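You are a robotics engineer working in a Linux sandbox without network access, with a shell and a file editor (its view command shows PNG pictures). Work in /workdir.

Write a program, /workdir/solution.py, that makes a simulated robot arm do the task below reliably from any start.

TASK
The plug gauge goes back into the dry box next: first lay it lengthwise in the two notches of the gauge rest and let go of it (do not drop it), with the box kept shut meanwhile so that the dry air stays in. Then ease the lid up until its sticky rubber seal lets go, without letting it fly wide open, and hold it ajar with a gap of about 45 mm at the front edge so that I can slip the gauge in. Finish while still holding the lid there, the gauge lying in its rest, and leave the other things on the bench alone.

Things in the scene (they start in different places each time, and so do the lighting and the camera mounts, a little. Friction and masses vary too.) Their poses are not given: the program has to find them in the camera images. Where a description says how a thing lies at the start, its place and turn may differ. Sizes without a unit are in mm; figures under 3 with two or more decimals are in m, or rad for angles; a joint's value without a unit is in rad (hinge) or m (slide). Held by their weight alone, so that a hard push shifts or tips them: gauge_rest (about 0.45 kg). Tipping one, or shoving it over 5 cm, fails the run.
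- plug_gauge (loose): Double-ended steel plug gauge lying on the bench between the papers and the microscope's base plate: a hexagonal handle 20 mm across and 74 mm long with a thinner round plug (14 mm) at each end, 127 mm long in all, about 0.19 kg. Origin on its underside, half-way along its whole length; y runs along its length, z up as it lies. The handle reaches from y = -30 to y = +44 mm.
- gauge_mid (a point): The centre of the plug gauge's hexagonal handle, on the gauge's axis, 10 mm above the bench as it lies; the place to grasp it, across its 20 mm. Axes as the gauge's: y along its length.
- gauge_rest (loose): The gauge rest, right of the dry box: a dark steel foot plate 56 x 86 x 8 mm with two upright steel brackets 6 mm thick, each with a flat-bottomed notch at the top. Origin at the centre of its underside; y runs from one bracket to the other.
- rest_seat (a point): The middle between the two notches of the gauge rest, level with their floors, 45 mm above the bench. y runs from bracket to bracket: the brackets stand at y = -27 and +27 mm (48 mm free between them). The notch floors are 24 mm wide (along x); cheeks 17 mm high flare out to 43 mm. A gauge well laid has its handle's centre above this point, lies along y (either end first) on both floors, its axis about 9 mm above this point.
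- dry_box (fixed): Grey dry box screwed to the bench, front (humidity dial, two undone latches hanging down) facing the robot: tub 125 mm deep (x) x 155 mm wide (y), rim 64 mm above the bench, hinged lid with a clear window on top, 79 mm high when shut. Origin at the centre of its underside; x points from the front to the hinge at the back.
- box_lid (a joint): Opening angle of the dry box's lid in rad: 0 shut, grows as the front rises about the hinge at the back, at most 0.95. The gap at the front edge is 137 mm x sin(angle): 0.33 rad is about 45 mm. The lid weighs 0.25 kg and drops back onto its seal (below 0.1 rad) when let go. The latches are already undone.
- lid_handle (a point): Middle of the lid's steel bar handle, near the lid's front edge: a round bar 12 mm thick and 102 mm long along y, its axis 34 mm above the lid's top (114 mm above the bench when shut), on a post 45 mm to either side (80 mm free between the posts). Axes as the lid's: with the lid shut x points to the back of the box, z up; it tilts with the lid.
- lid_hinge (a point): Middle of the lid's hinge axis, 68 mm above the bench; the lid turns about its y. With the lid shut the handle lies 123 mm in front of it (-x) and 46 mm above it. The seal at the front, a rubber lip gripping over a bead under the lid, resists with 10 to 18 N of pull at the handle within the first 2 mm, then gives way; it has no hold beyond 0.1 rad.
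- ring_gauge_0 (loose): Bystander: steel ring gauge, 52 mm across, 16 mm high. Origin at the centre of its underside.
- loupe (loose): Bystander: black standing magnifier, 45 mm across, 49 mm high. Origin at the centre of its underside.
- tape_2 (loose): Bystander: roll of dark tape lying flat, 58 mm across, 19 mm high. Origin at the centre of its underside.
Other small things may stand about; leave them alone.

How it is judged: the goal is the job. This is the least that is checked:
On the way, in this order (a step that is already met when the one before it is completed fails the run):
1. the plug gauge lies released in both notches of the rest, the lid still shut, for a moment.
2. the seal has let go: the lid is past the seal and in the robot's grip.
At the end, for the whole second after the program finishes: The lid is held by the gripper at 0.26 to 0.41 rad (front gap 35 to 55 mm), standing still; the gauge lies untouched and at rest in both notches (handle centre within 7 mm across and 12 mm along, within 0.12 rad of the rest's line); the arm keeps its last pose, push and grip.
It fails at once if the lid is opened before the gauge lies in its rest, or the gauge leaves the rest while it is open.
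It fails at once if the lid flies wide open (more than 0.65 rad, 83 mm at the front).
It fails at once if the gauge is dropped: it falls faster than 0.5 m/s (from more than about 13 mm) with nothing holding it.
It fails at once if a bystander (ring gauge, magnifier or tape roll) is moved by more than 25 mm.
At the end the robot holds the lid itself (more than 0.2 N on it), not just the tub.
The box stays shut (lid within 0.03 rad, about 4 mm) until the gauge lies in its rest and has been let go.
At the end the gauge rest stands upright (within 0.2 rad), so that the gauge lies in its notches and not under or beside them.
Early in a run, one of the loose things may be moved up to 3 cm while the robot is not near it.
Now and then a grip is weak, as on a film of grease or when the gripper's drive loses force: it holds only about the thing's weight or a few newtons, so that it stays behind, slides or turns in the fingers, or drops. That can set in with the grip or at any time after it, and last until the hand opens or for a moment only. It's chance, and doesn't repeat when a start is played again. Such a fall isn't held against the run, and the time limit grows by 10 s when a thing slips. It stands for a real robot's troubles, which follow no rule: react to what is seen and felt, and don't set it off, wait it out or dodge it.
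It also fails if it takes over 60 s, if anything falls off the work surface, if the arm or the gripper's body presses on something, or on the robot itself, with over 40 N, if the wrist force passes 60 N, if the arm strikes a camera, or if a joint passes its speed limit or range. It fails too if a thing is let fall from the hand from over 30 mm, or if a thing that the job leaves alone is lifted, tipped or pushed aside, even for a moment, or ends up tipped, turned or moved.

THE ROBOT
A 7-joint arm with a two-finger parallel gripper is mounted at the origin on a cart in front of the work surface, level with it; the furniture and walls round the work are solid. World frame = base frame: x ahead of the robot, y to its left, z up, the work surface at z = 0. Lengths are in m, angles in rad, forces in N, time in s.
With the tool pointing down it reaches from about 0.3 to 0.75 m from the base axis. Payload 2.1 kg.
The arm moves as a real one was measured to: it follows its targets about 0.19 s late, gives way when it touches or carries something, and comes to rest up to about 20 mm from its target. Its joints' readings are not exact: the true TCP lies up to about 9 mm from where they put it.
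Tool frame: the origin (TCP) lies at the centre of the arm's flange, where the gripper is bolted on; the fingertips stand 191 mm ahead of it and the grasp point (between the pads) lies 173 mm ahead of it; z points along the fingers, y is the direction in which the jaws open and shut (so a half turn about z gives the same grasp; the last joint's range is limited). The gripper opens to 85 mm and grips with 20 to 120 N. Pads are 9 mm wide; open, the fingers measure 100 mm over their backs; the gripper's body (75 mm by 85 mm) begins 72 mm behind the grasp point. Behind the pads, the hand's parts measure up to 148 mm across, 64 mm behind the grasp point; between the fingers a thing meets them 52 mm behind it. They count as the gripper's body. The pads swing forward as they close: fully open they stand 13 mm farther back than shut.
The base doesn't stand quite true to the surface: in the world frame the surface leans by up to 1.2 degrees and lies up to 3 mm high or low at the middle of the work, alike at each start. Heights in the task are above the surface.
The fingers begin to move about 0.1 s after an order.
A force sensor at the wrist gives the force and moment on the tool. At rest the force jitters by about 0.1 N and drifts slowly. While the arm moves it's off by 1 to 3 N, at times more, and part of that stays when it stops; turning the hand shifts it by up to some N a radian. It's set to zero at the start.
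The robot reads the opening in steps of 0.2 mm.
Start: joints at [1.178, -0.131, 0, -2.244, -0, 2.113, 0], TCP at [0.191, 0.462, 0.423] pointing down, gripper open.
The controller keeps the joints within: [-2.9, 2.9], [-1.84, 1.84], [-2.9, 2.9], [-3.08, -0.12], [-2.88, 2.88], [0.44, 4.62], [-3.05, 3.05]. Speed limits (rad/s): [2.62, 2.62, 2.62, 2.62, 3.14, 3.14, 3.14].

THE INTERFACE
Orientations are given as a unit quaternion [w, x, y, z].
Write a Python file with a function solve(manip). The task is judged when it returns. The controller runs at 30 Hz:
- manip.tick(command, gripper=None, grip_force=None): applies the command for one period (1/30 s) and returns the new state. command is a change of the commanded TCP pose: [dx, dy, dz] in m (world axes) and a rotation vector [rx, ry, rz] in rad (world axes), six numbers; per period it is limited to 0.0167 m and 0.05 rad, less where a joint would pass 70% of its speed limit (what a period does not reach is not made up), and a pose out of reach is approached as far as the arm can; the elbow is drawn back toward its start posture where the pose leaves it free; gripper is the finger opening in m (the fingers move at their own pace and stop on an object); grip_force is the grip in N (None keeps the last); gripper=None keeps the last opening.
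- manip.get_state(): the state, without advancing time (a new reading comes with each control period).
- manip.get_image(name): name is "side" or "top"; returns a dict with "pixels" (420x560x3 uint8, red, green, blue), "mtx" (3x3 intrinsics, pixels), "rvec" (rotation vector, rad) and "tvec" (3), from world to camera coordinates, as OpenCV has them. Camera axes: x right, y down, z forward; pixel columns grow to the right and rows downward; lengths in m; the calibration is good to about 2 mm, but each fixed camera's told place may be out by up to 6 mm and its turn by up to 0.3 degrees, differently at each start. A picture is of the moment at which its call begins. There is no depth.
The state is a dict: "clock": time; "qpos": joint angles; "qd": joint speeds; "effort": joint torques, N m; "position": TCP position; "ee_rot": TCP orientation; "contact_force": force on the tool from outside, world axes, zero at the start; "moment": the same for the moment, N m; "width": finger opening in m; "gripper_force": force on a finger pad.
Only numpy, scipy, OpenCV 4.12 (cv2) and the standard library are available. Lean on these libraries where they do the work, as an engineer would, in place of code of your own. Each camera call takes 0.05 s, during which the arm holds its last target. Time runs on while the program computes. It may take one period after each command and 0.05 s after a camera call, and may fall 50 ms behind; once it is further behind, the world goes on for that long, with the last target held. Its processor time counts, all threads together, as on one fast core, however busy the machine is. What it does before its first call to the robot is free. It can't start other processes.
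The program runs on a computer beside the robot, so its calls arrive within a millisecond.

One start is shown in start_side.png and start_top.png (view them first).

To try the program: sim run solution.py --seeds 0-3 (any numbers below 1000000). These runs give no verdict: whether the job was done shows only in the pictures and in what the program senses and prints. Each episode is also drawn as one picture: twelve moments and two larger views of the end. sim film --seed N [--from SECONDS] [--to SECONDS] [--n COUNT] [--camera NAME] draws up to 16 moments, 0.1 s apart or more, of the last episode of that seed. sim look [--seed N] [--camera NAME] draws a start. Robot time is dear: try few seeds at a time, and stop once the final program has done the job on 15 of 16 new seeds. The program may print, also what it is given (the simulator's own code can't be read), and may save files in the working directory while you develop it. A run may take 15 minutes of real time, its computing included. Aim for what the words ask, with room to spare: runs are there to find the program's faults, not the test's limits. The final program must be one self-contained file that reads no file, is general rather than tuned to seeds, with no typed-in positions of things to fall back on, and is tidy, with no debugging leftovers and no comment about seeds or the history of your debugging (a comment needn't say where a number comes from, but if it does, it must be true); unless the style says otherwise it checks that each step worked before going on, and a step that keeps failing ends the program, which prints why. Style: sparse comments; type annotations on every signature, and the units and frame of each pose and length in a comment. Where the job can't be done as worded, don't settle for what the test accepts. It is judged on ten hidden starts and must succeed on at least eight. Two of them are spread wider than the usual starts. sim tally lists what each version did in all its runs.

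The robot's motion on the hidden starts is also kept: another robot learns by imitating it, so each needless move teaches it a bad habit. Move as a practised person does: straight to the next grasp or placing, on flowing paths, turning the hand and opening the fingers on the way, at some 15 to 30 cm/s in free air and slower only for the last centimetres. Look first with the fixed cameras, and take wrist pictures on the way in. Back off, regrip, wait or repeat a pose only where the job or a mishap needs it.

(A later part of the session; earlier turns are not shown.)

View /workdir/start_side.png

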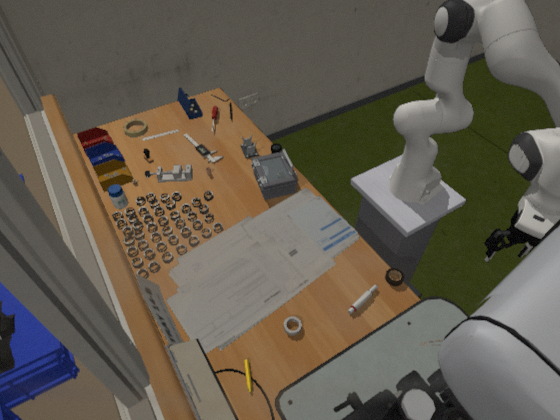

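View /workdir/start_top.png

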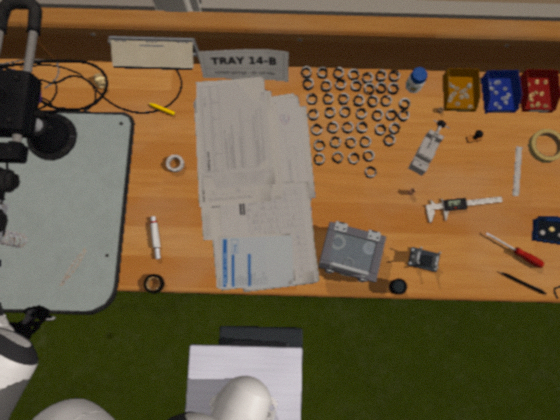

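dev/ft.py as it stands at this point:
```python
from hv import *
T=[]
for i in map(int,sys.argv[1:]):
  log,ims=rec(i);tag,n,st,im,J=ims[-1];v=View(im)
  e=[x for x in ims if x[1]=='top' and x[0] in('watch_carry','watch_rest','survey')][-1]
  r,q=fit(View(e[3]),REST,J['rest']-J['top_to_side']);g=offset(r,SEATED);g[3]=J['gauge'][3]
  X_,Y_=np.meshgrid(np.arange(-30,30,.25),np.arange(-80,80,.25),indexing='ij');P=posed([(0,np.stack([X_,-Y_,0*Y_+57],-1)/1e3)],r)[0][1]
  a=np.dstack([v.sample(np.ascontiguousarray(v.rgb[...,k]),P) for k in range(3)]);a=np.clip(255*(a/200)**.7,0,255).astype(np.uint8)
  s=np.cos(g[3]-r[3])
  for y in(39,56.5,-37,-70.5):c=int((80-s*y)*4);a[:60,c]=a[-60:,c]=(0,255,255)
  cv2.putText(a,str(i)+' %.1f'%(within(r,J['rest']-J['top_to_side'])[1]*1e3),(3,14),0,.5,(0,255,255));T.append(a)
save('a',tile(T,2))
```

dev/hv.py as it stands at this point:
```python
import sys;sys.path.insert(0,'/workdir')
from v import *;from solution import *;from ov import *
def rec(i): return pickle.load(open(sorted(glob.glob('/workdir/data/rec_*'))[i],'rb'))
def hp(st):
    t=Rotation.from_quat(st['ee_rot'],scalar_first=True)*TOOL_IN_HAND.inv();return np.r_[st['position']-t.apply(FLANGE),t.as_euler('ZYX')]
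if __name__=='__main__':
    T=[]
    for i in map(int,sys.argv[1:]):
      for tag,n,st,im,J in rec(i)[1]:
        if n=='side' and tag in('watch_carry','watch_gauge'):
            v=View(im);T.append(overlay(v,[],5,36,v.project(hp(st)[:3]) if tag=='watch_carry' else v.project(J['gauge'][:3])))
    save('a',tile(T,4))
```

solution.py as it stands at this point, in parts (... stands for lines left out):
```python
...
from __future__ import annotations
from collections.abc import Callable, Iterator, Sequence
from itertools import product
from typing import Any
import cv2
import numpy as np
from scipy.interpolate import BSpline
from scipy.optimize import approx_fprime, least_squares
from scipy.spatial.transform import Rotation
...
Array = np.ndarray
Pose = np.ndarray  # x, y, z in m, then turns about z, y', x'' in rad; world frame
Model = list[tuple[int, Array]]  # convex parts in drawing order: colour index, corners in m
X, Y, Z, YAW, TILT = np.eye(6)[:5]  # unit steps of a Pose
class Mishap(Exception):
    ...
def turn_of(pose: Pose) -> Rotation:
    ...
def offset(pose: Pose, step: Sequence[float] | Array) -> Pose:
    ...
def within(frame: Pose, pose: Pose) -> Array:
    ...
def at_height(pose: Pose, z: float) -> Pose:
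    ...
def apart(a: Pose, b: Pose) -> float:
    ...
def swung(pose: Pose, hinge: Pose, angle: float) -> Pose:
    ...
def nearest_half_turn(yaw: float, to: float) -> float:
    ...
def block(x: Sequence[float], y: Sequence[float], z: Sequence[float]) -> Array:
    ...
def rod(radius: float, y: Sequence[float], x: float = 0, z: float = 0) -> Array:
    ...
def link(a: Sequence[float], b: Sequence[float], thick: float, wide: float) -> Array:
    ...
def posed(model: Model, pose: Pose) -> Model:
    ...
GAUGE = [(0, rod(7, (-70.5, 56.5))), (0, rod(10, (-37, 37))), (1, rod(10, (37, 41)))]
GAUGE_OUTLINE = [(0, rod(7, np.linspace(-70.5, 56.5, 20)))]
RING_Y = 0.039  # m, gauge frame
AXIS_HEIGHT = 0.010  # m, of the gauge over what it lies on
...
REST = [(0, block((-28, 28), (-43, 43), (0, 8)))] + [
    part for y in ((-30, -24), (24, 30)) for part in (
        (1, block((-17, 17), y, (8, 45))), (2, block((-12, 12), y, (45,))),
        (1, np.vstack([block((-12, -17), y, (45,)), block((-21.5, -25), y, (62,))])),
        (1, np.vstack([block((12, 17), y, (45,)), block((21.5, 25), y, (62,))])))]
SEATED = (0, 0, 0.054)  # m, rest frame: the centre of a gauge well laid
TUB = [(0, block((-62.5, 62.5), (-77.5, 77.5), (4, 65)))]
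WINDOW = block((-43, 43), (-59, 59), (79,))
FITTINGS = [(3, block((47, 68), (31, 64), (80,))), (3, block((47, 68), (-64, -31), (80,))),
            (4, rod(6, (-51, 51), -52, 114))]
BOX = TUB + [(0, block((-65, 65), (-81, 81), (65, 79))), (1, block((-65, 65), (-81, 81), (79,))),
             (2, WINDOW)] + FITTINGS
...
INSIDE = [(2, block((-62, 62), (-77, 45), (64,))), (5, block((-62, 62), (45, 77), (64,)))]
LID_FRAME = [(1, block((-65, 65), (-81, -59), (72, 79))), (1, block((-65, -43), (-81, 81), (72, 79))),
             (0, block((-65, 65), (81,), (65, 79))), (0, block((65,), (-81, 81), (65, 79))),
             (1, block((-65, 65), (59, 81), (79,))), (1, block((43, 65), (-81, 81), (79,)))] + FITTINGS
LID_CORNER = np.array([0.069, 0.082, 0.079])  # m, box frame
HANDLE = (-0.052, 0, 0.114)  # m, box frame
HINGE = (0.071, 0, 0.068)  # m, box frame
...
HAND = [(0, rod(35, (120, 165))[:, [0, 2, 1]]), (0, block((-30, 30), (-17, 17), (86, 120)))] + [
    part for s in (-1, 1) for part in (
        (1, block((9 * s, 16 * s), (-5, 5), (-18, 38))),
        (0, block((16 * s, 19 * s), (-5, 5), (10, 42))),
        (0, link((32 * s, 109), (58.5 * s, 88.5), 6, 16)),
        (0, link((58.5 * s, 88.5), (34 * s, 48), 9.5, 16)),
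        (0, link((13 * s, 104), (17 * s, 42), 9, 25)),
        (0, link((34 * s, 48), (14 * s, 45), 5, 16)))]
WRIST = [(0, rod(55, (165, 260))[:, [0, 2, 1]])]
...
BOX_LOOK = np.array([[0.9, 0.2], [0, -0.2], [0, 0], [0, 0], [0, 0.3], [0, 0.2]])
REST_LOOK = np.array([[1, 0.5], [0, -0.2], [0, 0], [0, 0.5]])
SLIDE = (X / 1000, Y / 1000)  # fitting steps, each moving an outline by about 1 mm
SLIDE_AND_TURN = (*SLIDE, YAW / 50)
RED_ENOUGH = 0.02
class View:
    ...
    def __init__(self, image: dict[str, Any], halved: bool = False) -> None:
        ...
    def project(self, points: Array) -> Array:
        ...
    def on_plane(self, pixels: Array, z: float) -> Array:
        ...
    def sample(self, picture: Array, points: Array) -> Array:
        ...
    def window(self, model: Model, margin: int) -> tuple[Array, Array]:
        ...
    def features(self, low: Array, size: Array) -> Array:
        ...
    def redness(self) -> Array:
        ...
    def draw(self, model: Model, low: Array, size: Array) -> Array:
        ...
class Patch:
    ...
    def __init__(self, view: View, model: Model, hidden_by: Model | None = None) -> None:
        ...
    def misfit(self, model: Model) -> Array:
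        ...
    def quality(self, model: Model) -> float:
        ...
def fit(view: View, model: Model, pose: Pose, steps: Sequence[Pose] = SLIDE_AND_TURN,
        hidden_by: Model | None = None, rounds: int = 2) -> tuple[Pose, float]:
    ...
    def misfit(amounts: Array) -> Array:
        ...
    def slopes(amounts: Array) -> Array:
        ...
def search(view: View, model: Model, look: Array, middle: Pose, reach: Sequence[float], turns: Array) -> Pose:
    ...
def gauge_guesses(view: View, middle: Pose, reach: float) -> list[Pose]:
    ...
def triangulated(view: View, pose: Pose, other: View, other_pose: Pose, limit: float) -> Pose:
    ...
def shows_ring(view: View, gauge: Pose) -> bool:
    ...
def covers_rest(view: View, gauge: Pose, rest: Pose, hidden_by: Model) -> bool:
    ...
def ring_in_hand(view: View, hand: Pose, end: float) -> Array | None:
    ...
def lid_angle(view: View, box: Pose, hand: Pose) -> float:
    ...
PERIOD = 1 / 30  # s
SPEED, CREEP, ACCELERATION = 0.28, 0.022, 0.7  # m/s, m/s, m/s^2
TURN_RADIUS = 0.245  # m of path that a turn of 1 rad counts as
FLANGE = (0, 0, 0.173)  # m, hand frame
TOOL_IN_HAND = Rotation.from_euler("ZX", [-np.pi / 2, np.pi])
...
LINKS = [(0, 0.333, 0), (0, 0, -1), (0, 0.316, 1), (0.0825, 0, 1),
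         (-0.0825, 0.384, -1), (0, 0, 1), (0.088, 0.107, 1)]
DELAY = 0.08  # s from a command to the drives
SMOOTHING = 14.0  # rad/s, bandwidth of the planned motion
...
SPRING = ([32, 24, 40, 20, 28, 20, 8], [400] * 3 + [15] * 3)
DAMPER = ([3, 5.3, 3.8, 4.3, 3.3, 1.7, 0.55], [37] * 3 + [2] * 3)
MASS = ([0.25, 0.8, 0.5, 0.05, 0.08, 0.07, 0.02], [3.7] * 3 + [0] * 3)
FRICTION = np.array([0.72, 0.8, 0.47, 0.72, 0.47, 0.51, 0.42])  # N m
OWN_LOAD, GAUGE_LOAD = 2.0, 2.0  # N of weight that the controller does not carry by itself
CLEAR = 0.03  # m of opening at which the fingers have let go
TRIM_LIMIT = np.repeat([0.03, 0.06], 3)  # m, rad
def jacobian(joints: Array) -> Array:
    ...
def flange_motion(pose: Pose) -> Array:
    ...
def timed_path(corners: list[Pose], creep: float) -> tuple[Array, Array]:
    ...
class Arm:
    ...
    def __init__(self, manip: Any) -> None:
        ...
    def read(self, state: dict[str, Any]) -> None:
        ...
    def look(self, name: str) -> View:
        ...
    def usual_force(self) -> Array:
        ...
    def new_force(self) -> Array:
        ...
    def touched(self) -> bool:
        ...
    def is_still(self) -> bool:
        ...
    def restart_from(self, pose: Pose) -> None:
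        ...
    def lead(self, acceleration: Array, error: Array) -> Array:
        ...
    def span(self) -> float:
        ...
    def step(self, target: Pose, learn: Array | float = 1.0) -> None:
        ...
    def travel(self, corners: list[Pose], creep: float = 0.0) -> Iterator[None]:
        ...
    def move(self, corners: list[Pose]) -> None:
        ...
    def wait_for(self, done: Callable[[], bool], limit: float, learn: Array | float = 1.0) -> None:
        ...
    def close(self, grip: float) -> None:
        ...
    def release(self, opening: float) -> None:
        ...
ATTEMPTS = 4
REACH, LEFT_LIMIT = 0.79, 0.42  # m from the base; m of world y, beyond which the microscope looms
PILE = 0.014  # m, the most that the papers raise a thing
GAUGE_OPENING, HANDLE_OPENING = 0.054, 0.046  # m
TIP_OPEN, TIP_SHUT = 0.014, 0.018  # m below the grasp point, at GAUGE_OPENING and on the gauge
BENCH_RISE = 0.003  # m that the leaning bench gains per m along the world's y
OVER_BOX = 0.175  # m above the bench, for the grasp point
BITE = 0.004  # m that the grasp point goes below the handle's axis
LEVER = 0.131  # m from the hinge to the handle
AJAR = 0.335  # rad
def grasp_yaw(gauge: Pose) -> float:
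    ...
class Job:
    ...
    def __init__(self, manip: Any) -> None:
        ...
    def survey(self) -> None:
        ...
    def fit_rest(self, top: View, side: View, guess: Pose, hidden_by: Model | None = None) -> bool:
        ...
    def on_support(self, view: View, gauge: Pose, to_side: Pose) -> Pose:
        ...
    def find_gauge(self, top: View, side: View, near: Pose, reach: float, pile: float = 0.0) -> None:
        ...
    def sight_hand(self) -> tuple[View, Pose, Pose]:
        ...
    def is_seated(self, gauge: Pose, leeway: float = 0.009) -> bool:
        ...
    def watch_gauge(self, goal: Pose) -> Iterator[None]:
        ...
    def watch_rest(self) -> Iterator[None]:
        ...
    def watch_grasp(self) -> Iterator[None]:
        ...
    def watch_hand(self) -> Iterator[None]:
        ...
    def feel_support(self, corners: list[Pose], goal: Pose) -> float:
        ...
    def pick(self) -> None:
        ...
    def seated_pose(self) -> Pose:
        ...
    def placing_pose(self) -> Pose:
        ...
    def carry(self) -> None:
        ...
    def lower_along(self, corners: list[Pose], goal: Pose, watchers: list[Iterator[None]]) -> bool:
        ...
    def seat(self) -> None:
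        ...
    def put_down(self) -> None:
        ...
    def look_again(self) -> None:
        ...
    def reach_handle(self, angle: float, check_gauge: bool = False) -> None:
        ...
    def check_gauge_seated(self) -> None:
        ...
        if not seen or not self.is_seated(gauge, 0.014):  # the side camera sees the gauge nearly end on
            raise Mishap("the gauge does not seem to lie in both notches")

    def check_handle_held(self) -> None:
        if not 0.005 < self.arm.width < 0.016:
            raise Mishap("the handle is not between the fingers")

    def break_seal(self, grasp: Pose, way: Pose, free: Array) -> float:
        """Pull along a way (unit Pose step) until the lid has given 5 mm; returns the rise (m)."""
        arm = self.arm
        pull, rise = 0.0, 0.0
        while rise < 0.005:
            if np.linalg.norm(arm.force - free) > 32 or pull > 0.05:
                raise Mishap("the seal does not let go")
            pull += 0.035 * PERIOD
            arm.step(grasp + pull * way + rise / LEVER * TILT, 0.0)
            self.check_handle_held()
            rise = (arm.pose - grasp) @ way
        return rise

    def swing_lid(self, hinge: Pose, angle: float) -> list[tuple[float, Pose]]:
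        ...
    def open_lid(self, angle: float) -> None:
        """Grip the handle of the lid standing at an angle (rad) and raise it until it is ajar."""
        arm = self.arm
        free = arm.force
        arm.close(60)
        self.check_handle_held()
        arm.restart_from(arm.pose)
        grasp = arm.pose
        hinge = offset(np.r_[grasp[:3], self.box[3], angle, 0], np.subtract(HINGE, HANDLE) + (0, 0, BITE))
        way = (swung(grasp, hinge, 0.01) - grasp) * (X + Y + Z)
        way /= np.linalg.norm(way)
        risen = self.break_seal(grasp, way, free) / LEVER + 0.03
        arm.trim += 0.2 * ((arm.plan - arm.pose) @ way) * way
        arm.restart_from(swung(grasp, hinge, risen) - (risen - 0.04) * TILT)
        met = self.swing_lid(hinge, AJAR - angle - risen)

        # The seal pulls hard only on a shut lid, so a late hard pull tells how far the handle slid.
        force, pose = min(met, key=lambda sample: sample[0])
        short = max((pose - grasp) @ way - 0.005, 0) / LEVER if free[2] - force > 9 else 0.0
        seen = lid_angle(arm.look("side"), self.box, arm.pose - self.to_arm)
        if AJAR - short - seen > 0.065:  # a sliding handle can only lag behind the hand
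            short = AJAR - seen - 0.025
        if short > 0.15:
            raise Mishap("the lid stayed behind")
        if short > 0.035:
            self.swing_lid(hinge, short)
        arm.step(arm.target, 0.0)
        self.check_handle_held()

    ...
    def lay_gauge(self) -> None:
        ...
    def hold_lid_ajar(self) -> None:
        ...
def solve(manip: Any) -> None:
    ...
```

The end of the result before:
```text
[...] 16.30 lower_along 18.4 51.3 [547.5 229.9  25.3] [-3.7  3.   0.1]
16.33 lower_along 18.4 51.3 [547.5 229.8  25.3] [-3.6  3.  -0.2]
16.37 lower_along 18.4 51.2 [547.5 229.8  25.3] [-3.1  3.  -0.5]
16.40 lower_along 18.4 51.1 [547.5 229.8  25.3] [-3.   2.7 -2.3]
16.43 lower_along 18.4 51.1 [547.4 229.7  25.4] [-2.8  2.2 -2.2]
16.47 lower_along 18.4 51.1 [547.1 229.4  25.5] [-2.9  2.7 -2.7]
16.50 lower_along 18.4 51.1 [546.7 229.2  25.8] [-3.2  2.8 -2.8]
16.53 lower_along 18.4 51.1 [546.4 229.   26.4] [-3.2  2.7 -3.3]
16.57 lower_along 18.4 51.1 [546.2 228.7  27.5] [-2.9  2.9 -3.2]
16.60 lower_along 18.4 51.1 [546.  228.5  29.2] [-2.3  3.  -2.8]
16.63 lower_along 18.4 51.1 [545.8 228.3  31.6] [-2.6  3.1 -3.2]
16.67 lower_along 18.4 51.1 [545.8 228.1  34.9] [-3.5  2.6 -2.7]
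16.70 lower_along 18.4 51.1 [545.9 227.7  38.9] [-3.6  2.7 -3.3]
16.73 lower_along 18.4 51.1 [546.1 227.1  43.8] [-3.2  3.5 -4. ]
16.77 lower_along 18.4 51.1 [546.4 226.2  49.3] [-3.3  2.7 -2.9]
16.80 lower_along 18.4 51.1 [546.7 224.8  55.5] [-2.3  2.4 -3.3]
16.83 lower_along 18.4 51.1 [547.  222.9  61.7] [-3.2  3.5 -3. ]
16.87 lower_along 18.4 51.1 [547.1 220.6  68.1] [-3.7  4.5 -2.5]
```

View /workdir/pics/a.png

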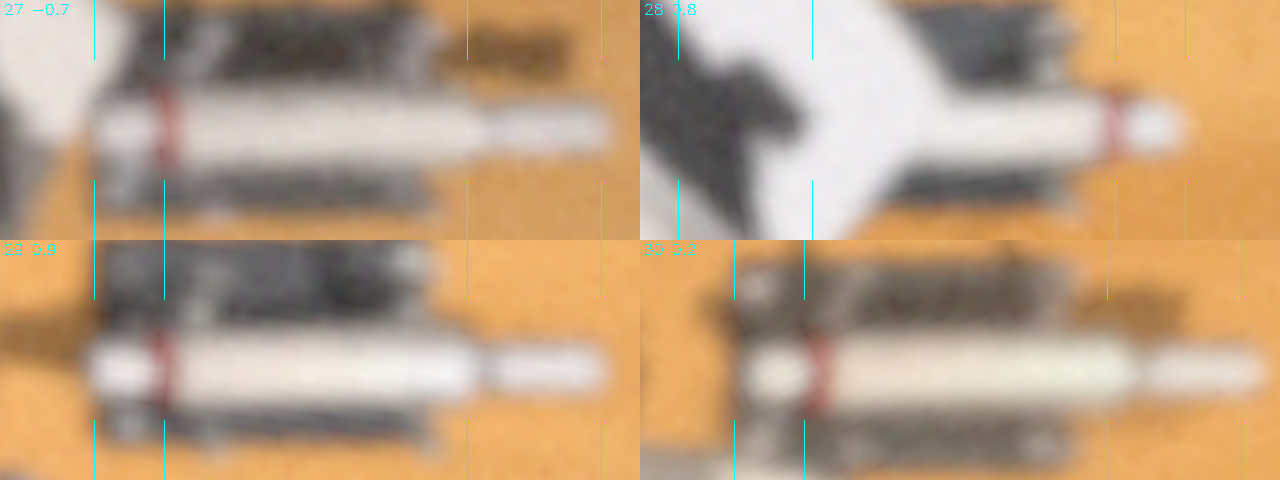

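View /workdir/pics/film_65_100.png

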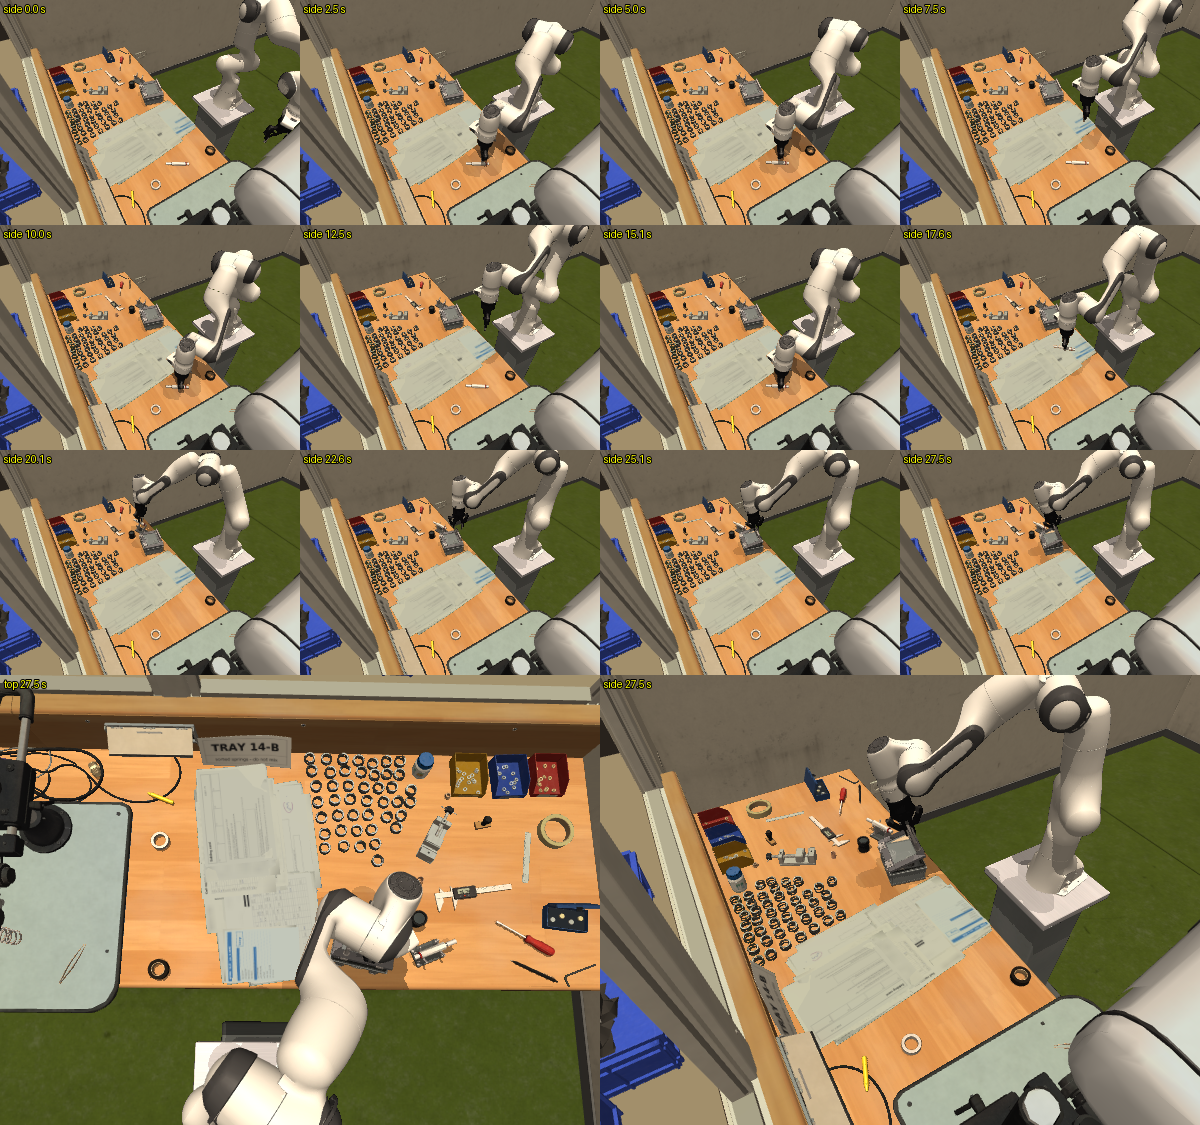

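```bash
cd /workdir && md5sum solution.py && sim run dev/rec.py --seeds 104-107
```

```text
0019a4b9cb73972dc633d525f72fb89a  solution.py
seed 104: ran (15.49 s, 0.51 s of it while the program computed)
  peaks (forces smoothed over 0.04 s; joint_speed as a share of its limit): {'wrist_N': 13.36, 'joint_speed': 0.28}
  printed:
    0.0 survey t=0.61 box 473.0 -283.9 -184.8 rest 427.7 -486.2 -64.8 gauge 514.6 228.8 4327.4 t2s -2.3 -3.2
    4.1 pick gauge 514.6 228.8 10.0 4327.4 z 4.9 w 18.4
    8.7 carry rest 420.2 -508.4 -65.5 held -10.8 -9.2 3141.6 -96.2 to_arm 10.4 0.7 4.9 off 0.5 0.2 0.1 -1.6 f [-0.1  1.   3.7]
    9.6 is_seated True 2.0 4.8 0.0 -1.0
    13.7 swing_lid by 0.26 tilt 0.298 min fz -2.2
    13.7 lid_angle 0.35
    end 13.8
seed 105: ran (15.6 s, 0.25 s of it while the program computed)
  peaks (forces smoothed over 0.04 s; joint_speed as a share of its limit): {'wrist_N': 12.81, 'joint_speed': 0.38}
  printed:
    0.0 survey t=0.35 box 481.0 -325.7 -0.9 rest 450.8 -554.9 40.4 gauge 511.5 277.8 4234.0 t2s -4.0 -11.5
    3.8 pick gauge 511.5 277.8 10.0 4234.0 z 5.0 w 18.4
    8.7 carry rest 447.1 -571.1 45.5 held -1.5 -9.1 3141.6 -89.8 to_arm 3.4 3.2 5.0 off -0.6 0.0 -0.1 4.8 f [-0.9  0.7  4.8]
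    9.7 is_seated True 2.7 4.7 0.0 -10.6
    13.8 swing_lid by 0.26 tilt 0.296 min fz -2.9
    13.8 lid_angle 0.32
    end 13.9
seed 106: ran (14.98 s, 0.3 s of it while the program computed)
  peaks (forces smoothed over 0.04 s; joint_speed as a share of its limit): {'wrist_N': 13.15, 'joint_speed': 0.4}
  printed:
    0.0 survey t=0.40 box 476.5 -337.5 -17.8 rest 466.7 -514.3 -297.9 gauge 407.5 201.4 5452.2 t2s 3.4 2.1
    3.7 pick gauge 407.5 201.4 10.0 5452.2 z 4.6 w 18.4
    8.2 carry rest 472.6 -537.3 -278.7 held -6.0 -8.8 3141.6 -47.8 to_arm -0.9 -2.3 4.6 off 0.6 -0.8 0.2 -1.4 f [-0.3  0.8  3.4]
    9.2 is_seated True -0.8 -0.4 0.0 -5.7
    13.2 swing_lid by 0.26 tilt 0.297 min fz -1.8
    13.2 lid_angle 0.29
    end 13.2
seed 107: ran (15.16 s, 0.62 s of it while the program computed)
  peaks (forces smoothed over 0.04 s; joint_speed as a share of its limit): {'wrist_N': 13.15, 'joint_speed': 0.32}
  printed:
    0.0 survey t=0.72 box 469.8 -272.2 117.2 rest 447.6 -475.6 467.2 gauge 455.1 204.1 5994.9 t2s 4.5 7.4
    4.1 pick gauge 455.1 204.1 10.0 5994.9 z 4.6 w 18.4
    8.5 carry rest 447.6 -475.6 467.2 held -2.9 -8.7 3141.6 -126.5 to_arm -5.8 -8.2 4.6 off 1.5 -0.4 0.3 0.6 f [0.2 0.4 2.3]
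    9.5 is_seated True 1.6 -3.9 0.0 12.2
    13.3 swing_lid by 0.26 tilt 0.295 min fz -2.5
    13.3 lid_angle 0.33
    end 13.4
seed 104 drawn, picture: /workdir/pics/film_69_104.png
seed 105 drawn, picture: /workdir/pics/film_69_105.png
seed 106 drawn, picture: /workdir/pics/film_69_106.png
seed 107 drawn, picture: /workdir/pics/film_69_107.png
4 run
```

```bash
cd /workdir && sim run dev/rec.py --seeds 108-111; cd dev; python ft.py 31 32 33 34 35 36 37 38
```

View /workdir/pics/a.png

```text
seed 108: ran (15.4 s, 0.37 s of it while the program computed)
  peaks (forces smoothed over 0.04 s; joint_speed as a share of its limit): {'wrist_N': 13.04, 'joint_speed': 0.33}
  printed:
    0.0 survey t=0.47 box 512.3 -285.9 -72.2 rest 456.8 -496.5 373.7 gauge 531.5 225.2 5071.5 t2s 7.9 12.1
    4.0 pick gauge 531.5 225.2 10.0 5071.5 z 4.7 w 18.4
    8.6 carry rest 456.8 -496.5 373.7 held -0.5 -8.5 3141.6 18.6 to_arm -7.9 -14.8 4.7 off 0.3 0.6 0.2 -0.9 f [-0.5  0.9  2.8]
    9.6 is_seated True 2.1 0.2 0.0 -3.6
    13.6 swing_lid by 0.26 tilt 0.299 min fz -2.3
    13.6 lid_angle 0.32
    end 13.7
seed 109: ran (20.91 s, 0.38 s of it while the program computed)
  peaks (forces smoothed over 0.04 s; joint_speed as a share of its limit): {'wrist_N': 13.87, 'joint_speed': 0.36}
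  printed:
    4.1 s: the gauge slipped out of the fingers; looking again.
    0.0 survey t=0.47 box 462.5 -239.8 -82.3 rest 455.5 -458.9 21.9 gauge 448.4 296.3 2537.4 t2s 3.5 17.0
    3.7 pick gauge 448.4 296.3 10.0 2537.4 z 5.3 w 18.4
    6.0 look_again 446.7 299.4 13.9 2513.4
    9.5 pick gauge 446.7 299.4 13.9 2513.4 z 5.3 w 18.4
    14.1 carry rest 483.4 -451.3 5.0 held -2.9 -8.5 0.0 -201.0 to_arm 0.6 -15.0 5.3 off 0.8 0.5 -0.6 -4.1 f [-0.7  1.3  4.1]
    15.1 is_seated True 1.7 1.4 0.0 -16.3
    19.1 swing_lid by 0.26 tilt 0.301 min fz -1.5
    19.1 lid_angle 0.27
    end 19.2
seed 110: ran (15.71 s, 0.29 s of it while the program computed)
  peaks (forces smoothed over 0.04 s; joint_speed as a share of its limit): {'wrist_N': 12.75, 'joint_speed': 0.31}
  printed:
    0.0 survey t=0.39 box 510.8 -375.8 8.5 rest 448.6 -567.0 186.9 gauge 548.4 206.1 794.8 t2s 6.4 -12.0
    4.1 pick gauge 548.4 206.1 10.0 794.8 z 4.5 w 18.6
    8.9 carry rest 435.0 -586.1 203.8 held -5.9 -9.2 0.0 50.7 to_arm 4.3 13.0 4.5 off -0.5 -1.6 0.4 -3.2 f [-0.5  0.3  3.1]
    9.9 is_seated True 0.5 -5.3 0.0 53.0
    13.9 swing_lid by 0.26 tilt 0.298 min fz -3.6
    13.9 lid_angle 0.33
    end 14.0
seed 111: ran (14.92 s, 0.33 s of it while the program computed)
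  peaks (forces smoothed over 0.04 s; joint_speed as a share of its limit): {'wrist_N': 13.24, 'joint_speed': 0.42}
  printed:
    0.0 survey t=0.43 box 465.7 -294.4 73.7 rest 498.5 -479.0 445.6 gauge 415.3 226.0 5877.3 t2s 5.7 1.4
    3.7 pick gauge 415.3 226.0 10.0 5877.3 z 4.9 w 18.4
    8.2 carry rest 524.2 -488.2 438.7 held -5.8 -8.8 3141.6 21.0 to_arm -3.4 -1.0 4.9 off 0.7 -0.5 -0.3 -1.7 f [-0.1  0.4  2.7]
    9.2 is_seated True 1.5 -0.5 0.0 10.8
    13.1 swing_lid by 0.26 tilt 0.297 min fz -2.3
    13.1 lid_angle 0.29
    end 13.2
seed 108 drawn, picture: /workdir/pics/film_73_108.png
seed 109 drawn, picture: /workdir/pics/film_73_109.png
seed 110 drawn, picture: /workdir/pics/film_73_110.png
seed 111 drawn, picture: /workdir/pics/film_73_111.png
4 run
```

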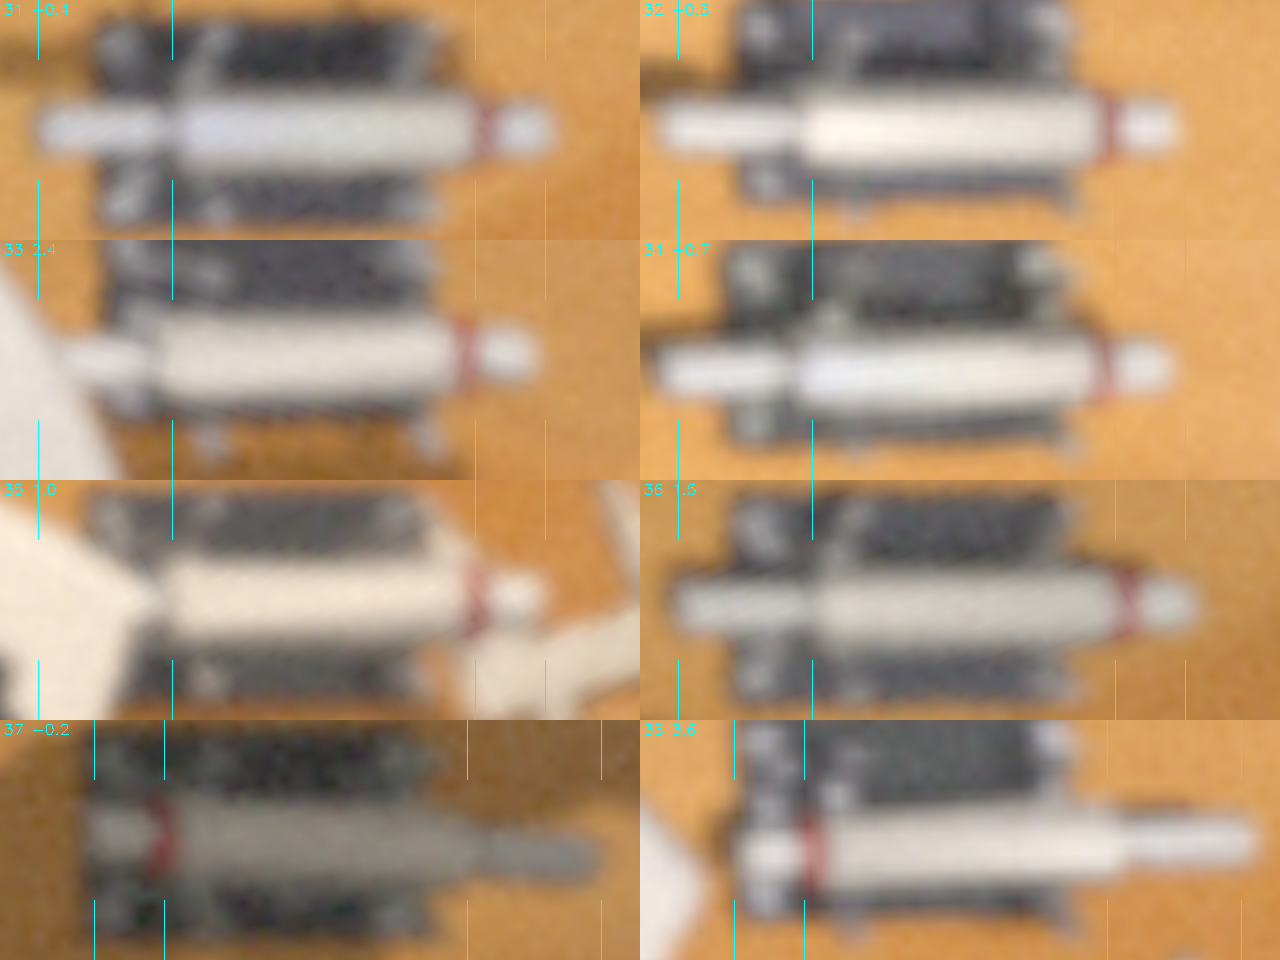

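```bash
cd /workdir/dev && cat > c3.py <<'E'
from hv import *
T=[]
for i in range(27,39):
  log,ims=rec(i);tag,n,st,im,J=[x for x in ims if x[0]=='open_lid'][0]
  box=J['box'];v=View(im);lid=swung(box,offset(box,HINGE),.335)
  g=[l for l in log if l['tag']=='break_seal'][0]['pose'];e=log[-1]['pose']
  rise=e[2]-g[2];ang=np.arcsin((0.046+rise)/np.hypot(.123,.046))-np.arctan2(.046,.123)
  s=lid_angle(v,box,hp(st)-J['to_arm']);print(i,'kin %.3f vis %.3f w %.1f f %.0f'%(ang,s,1e3*log[-1]['width'],log[-1]['gripper_force']))
  a=overlay(v,posed([(0,block((-65,65),(-81,81),(79,))),(0,WINDOW)],lid),5,42,v.project(box[:3]+[0,0,.07]));cv2.putText(a,'%d %.2f'%(i,s),(3,14),0,.5,(255,255,0));T.append(a)
save('a',tile(T,4))
E
python c3.py
```

View /workdir/pics/a.png

```bash
cd /workdir && sim run solution.py --seeds 112-115
```

```text
27 kin 0.328 vis 0.315 w 8.6 f 63
28 kin 0.329 vis 0.335 w 8.6 f 62
29 kin 0.330 vis 0.355 w 8.8 f 62
30 kin 0.328 vis 0.295 w 8.6 f 63
31 kin 0.330 vis 0.335 w 8.6 f 63
32 kin 0.328 vis 0.355 w 8.6 f 63
33 kin 0.330 vis 0.295 w 8.6 f 63
34 kin 0.331 vis 0.315 w 8.6 f 62
35 kin 0.329 vis 0.295 w 8.6 f 62
36 kin 0.329 vis 0.315 w 8.6 f 63
37 kin 0.331 vis 0.335 w 8.6 f 62
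38 kin 0.327 vis 0.275 w 8.6 f 63
```

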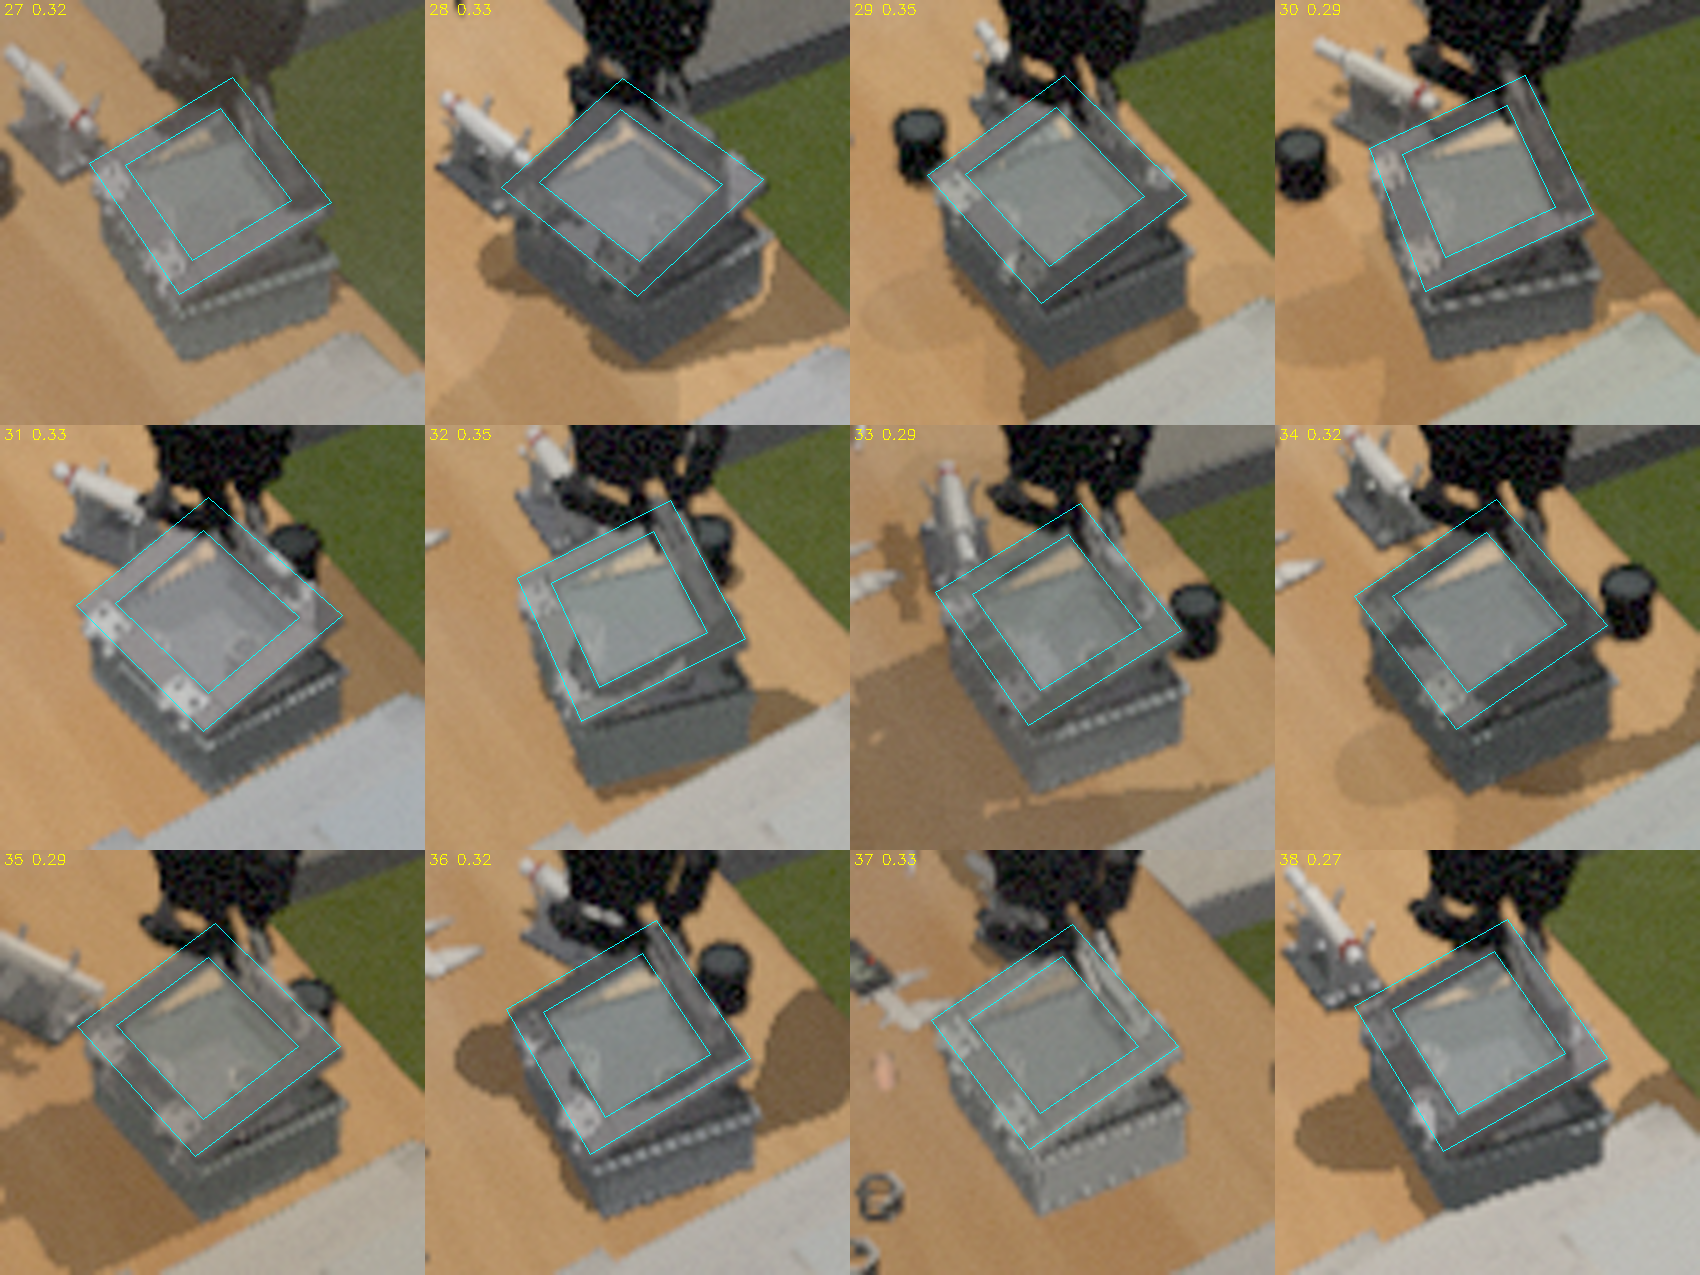

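```text
seed 112: ran (14.83 s, 0.28 s of it while the program computed)
  peaks (forces smoothed over 0.04 s; joint_speed as a share of its limit): {'wrist_N': 13.62, 'joint_speed': 0.35}
seed 113: ran (14.55 s, 0.37 s of it while the program computed)
  peaks (forces smoothed over 0.04 s; joint_speed as a share of its limit): {'wrist_N': 13.39, 'joint_speed': 0.39}
seed 114: ran (14.52 s, 0.24 s of it while the program computed)
  peaks (forces smoothed over 0.04 s; joint_speed as a share of its limit): {'wrist_N': 13.35, 'joint_speed': 0.35}
seed 115: ran (15.96 s, 0.31 s of it while the program computed)
  peaks (forces smoothed over 0.04 s; joint_speed as a share of its limit): {'wrist_N': 13.18, 'joint_speed': 0.28}
seed 112 drawn, picture: /workdir/pics/film_77_112.png
seed 113 drawn, picture: /workdir/pics/film_77_113.png
seed 114 drawn, picture: /workdir/pics/film_77_114.png
seed 115 drawn, picture: /workdir/pics/film_77_115.png
4 run
```

```bash
cd /workdir && python - <<'E'
import cv2,numpy as np
R=[]
for s in range(112,116):
    a=cv2.imread(f'pics/film_77_{s}.png')[675:]
    t=a[170:360,300:540];u=a[90:280,760:1000]
    R.append(np.vstack([cv2.resize(x,None,fx=2,fy=2,interpolation=cv2.INTER_CUBIC) for x in(t,u)]))
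cv2.imwrite('pics/a.png',np.hstack(R))
E
sim tally | tail -6; md5sum solution.py; rm -rf __pycache__; grep -n -i "seed\|debug\|print" solution.py
```

View /workdir/pics/a.png

View /workdir/pics/film_77_115.png

```text
version 9, dev/fc.py: 1 runs, on seeds 9; peak wrist force 14 N, highest fall 43 mm, largest shift of a thing to be left alone 0 mm
version 10, dev/fc.py: 1 runs, on seeds 10; peak wrist force 11 N, highest fall 713 mm, largest shift of a thing to be left alone 0 mm
version 11, dev/fc.py: 1 runs, on seeds 10; peak wrist force 11 N, highest fall 0 mm, largest shift of a thing to be left alone 0 mm
version 12, dev/fb.py: 1 runs, on seeds 11; peak wrist force 14 N, highest fall 0 mm, largest shift of a thing to be left alone 0 mm
version 13, dev/rec.py: 22 runs, on seeds 20-27,100-111; peak wrist force 14 N, highest fall 1 mm, largest shift of a thing to be left alone 0 mm
version 14, solution.py as it stands: 4 runs, on seeds 112-115; peak wrist force 14 N, highest fall 0 mm, largest shift of a thing to be left alone 0 mm
0019a4b9cb73972dc633d525f72fb89a  solution.py
937:                print(f"{self.arm.clock:.1f} s: {mishap}; looking again.")
954:                print(f"{arm.clock:.1f} s: {mishap}; gripping again.")
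965:        print(f"Stopped: {mishap}.")
```

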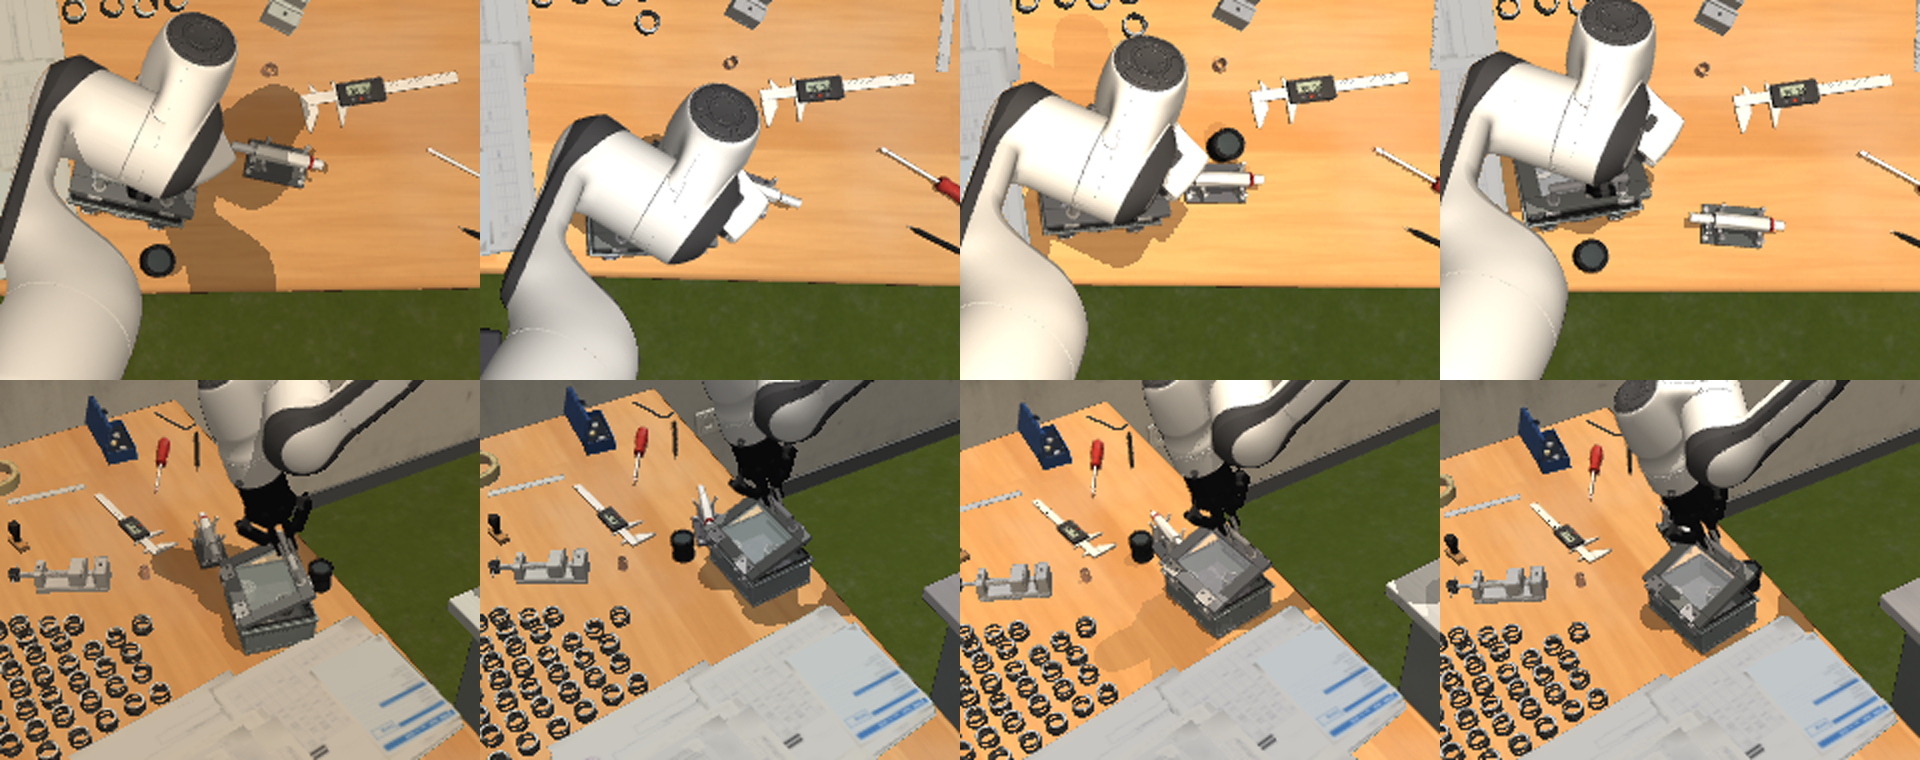

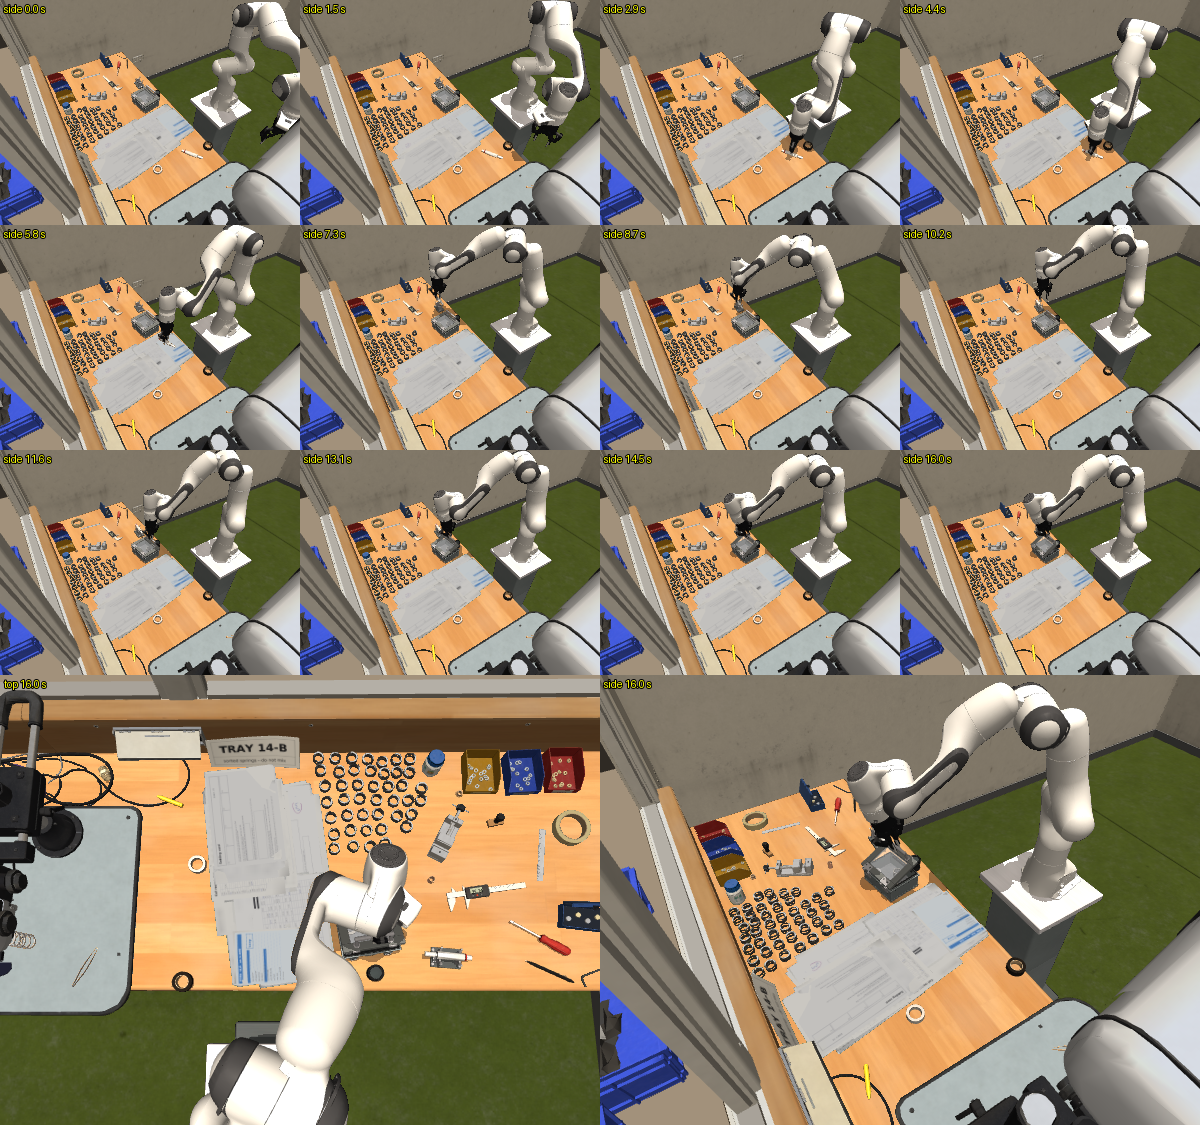

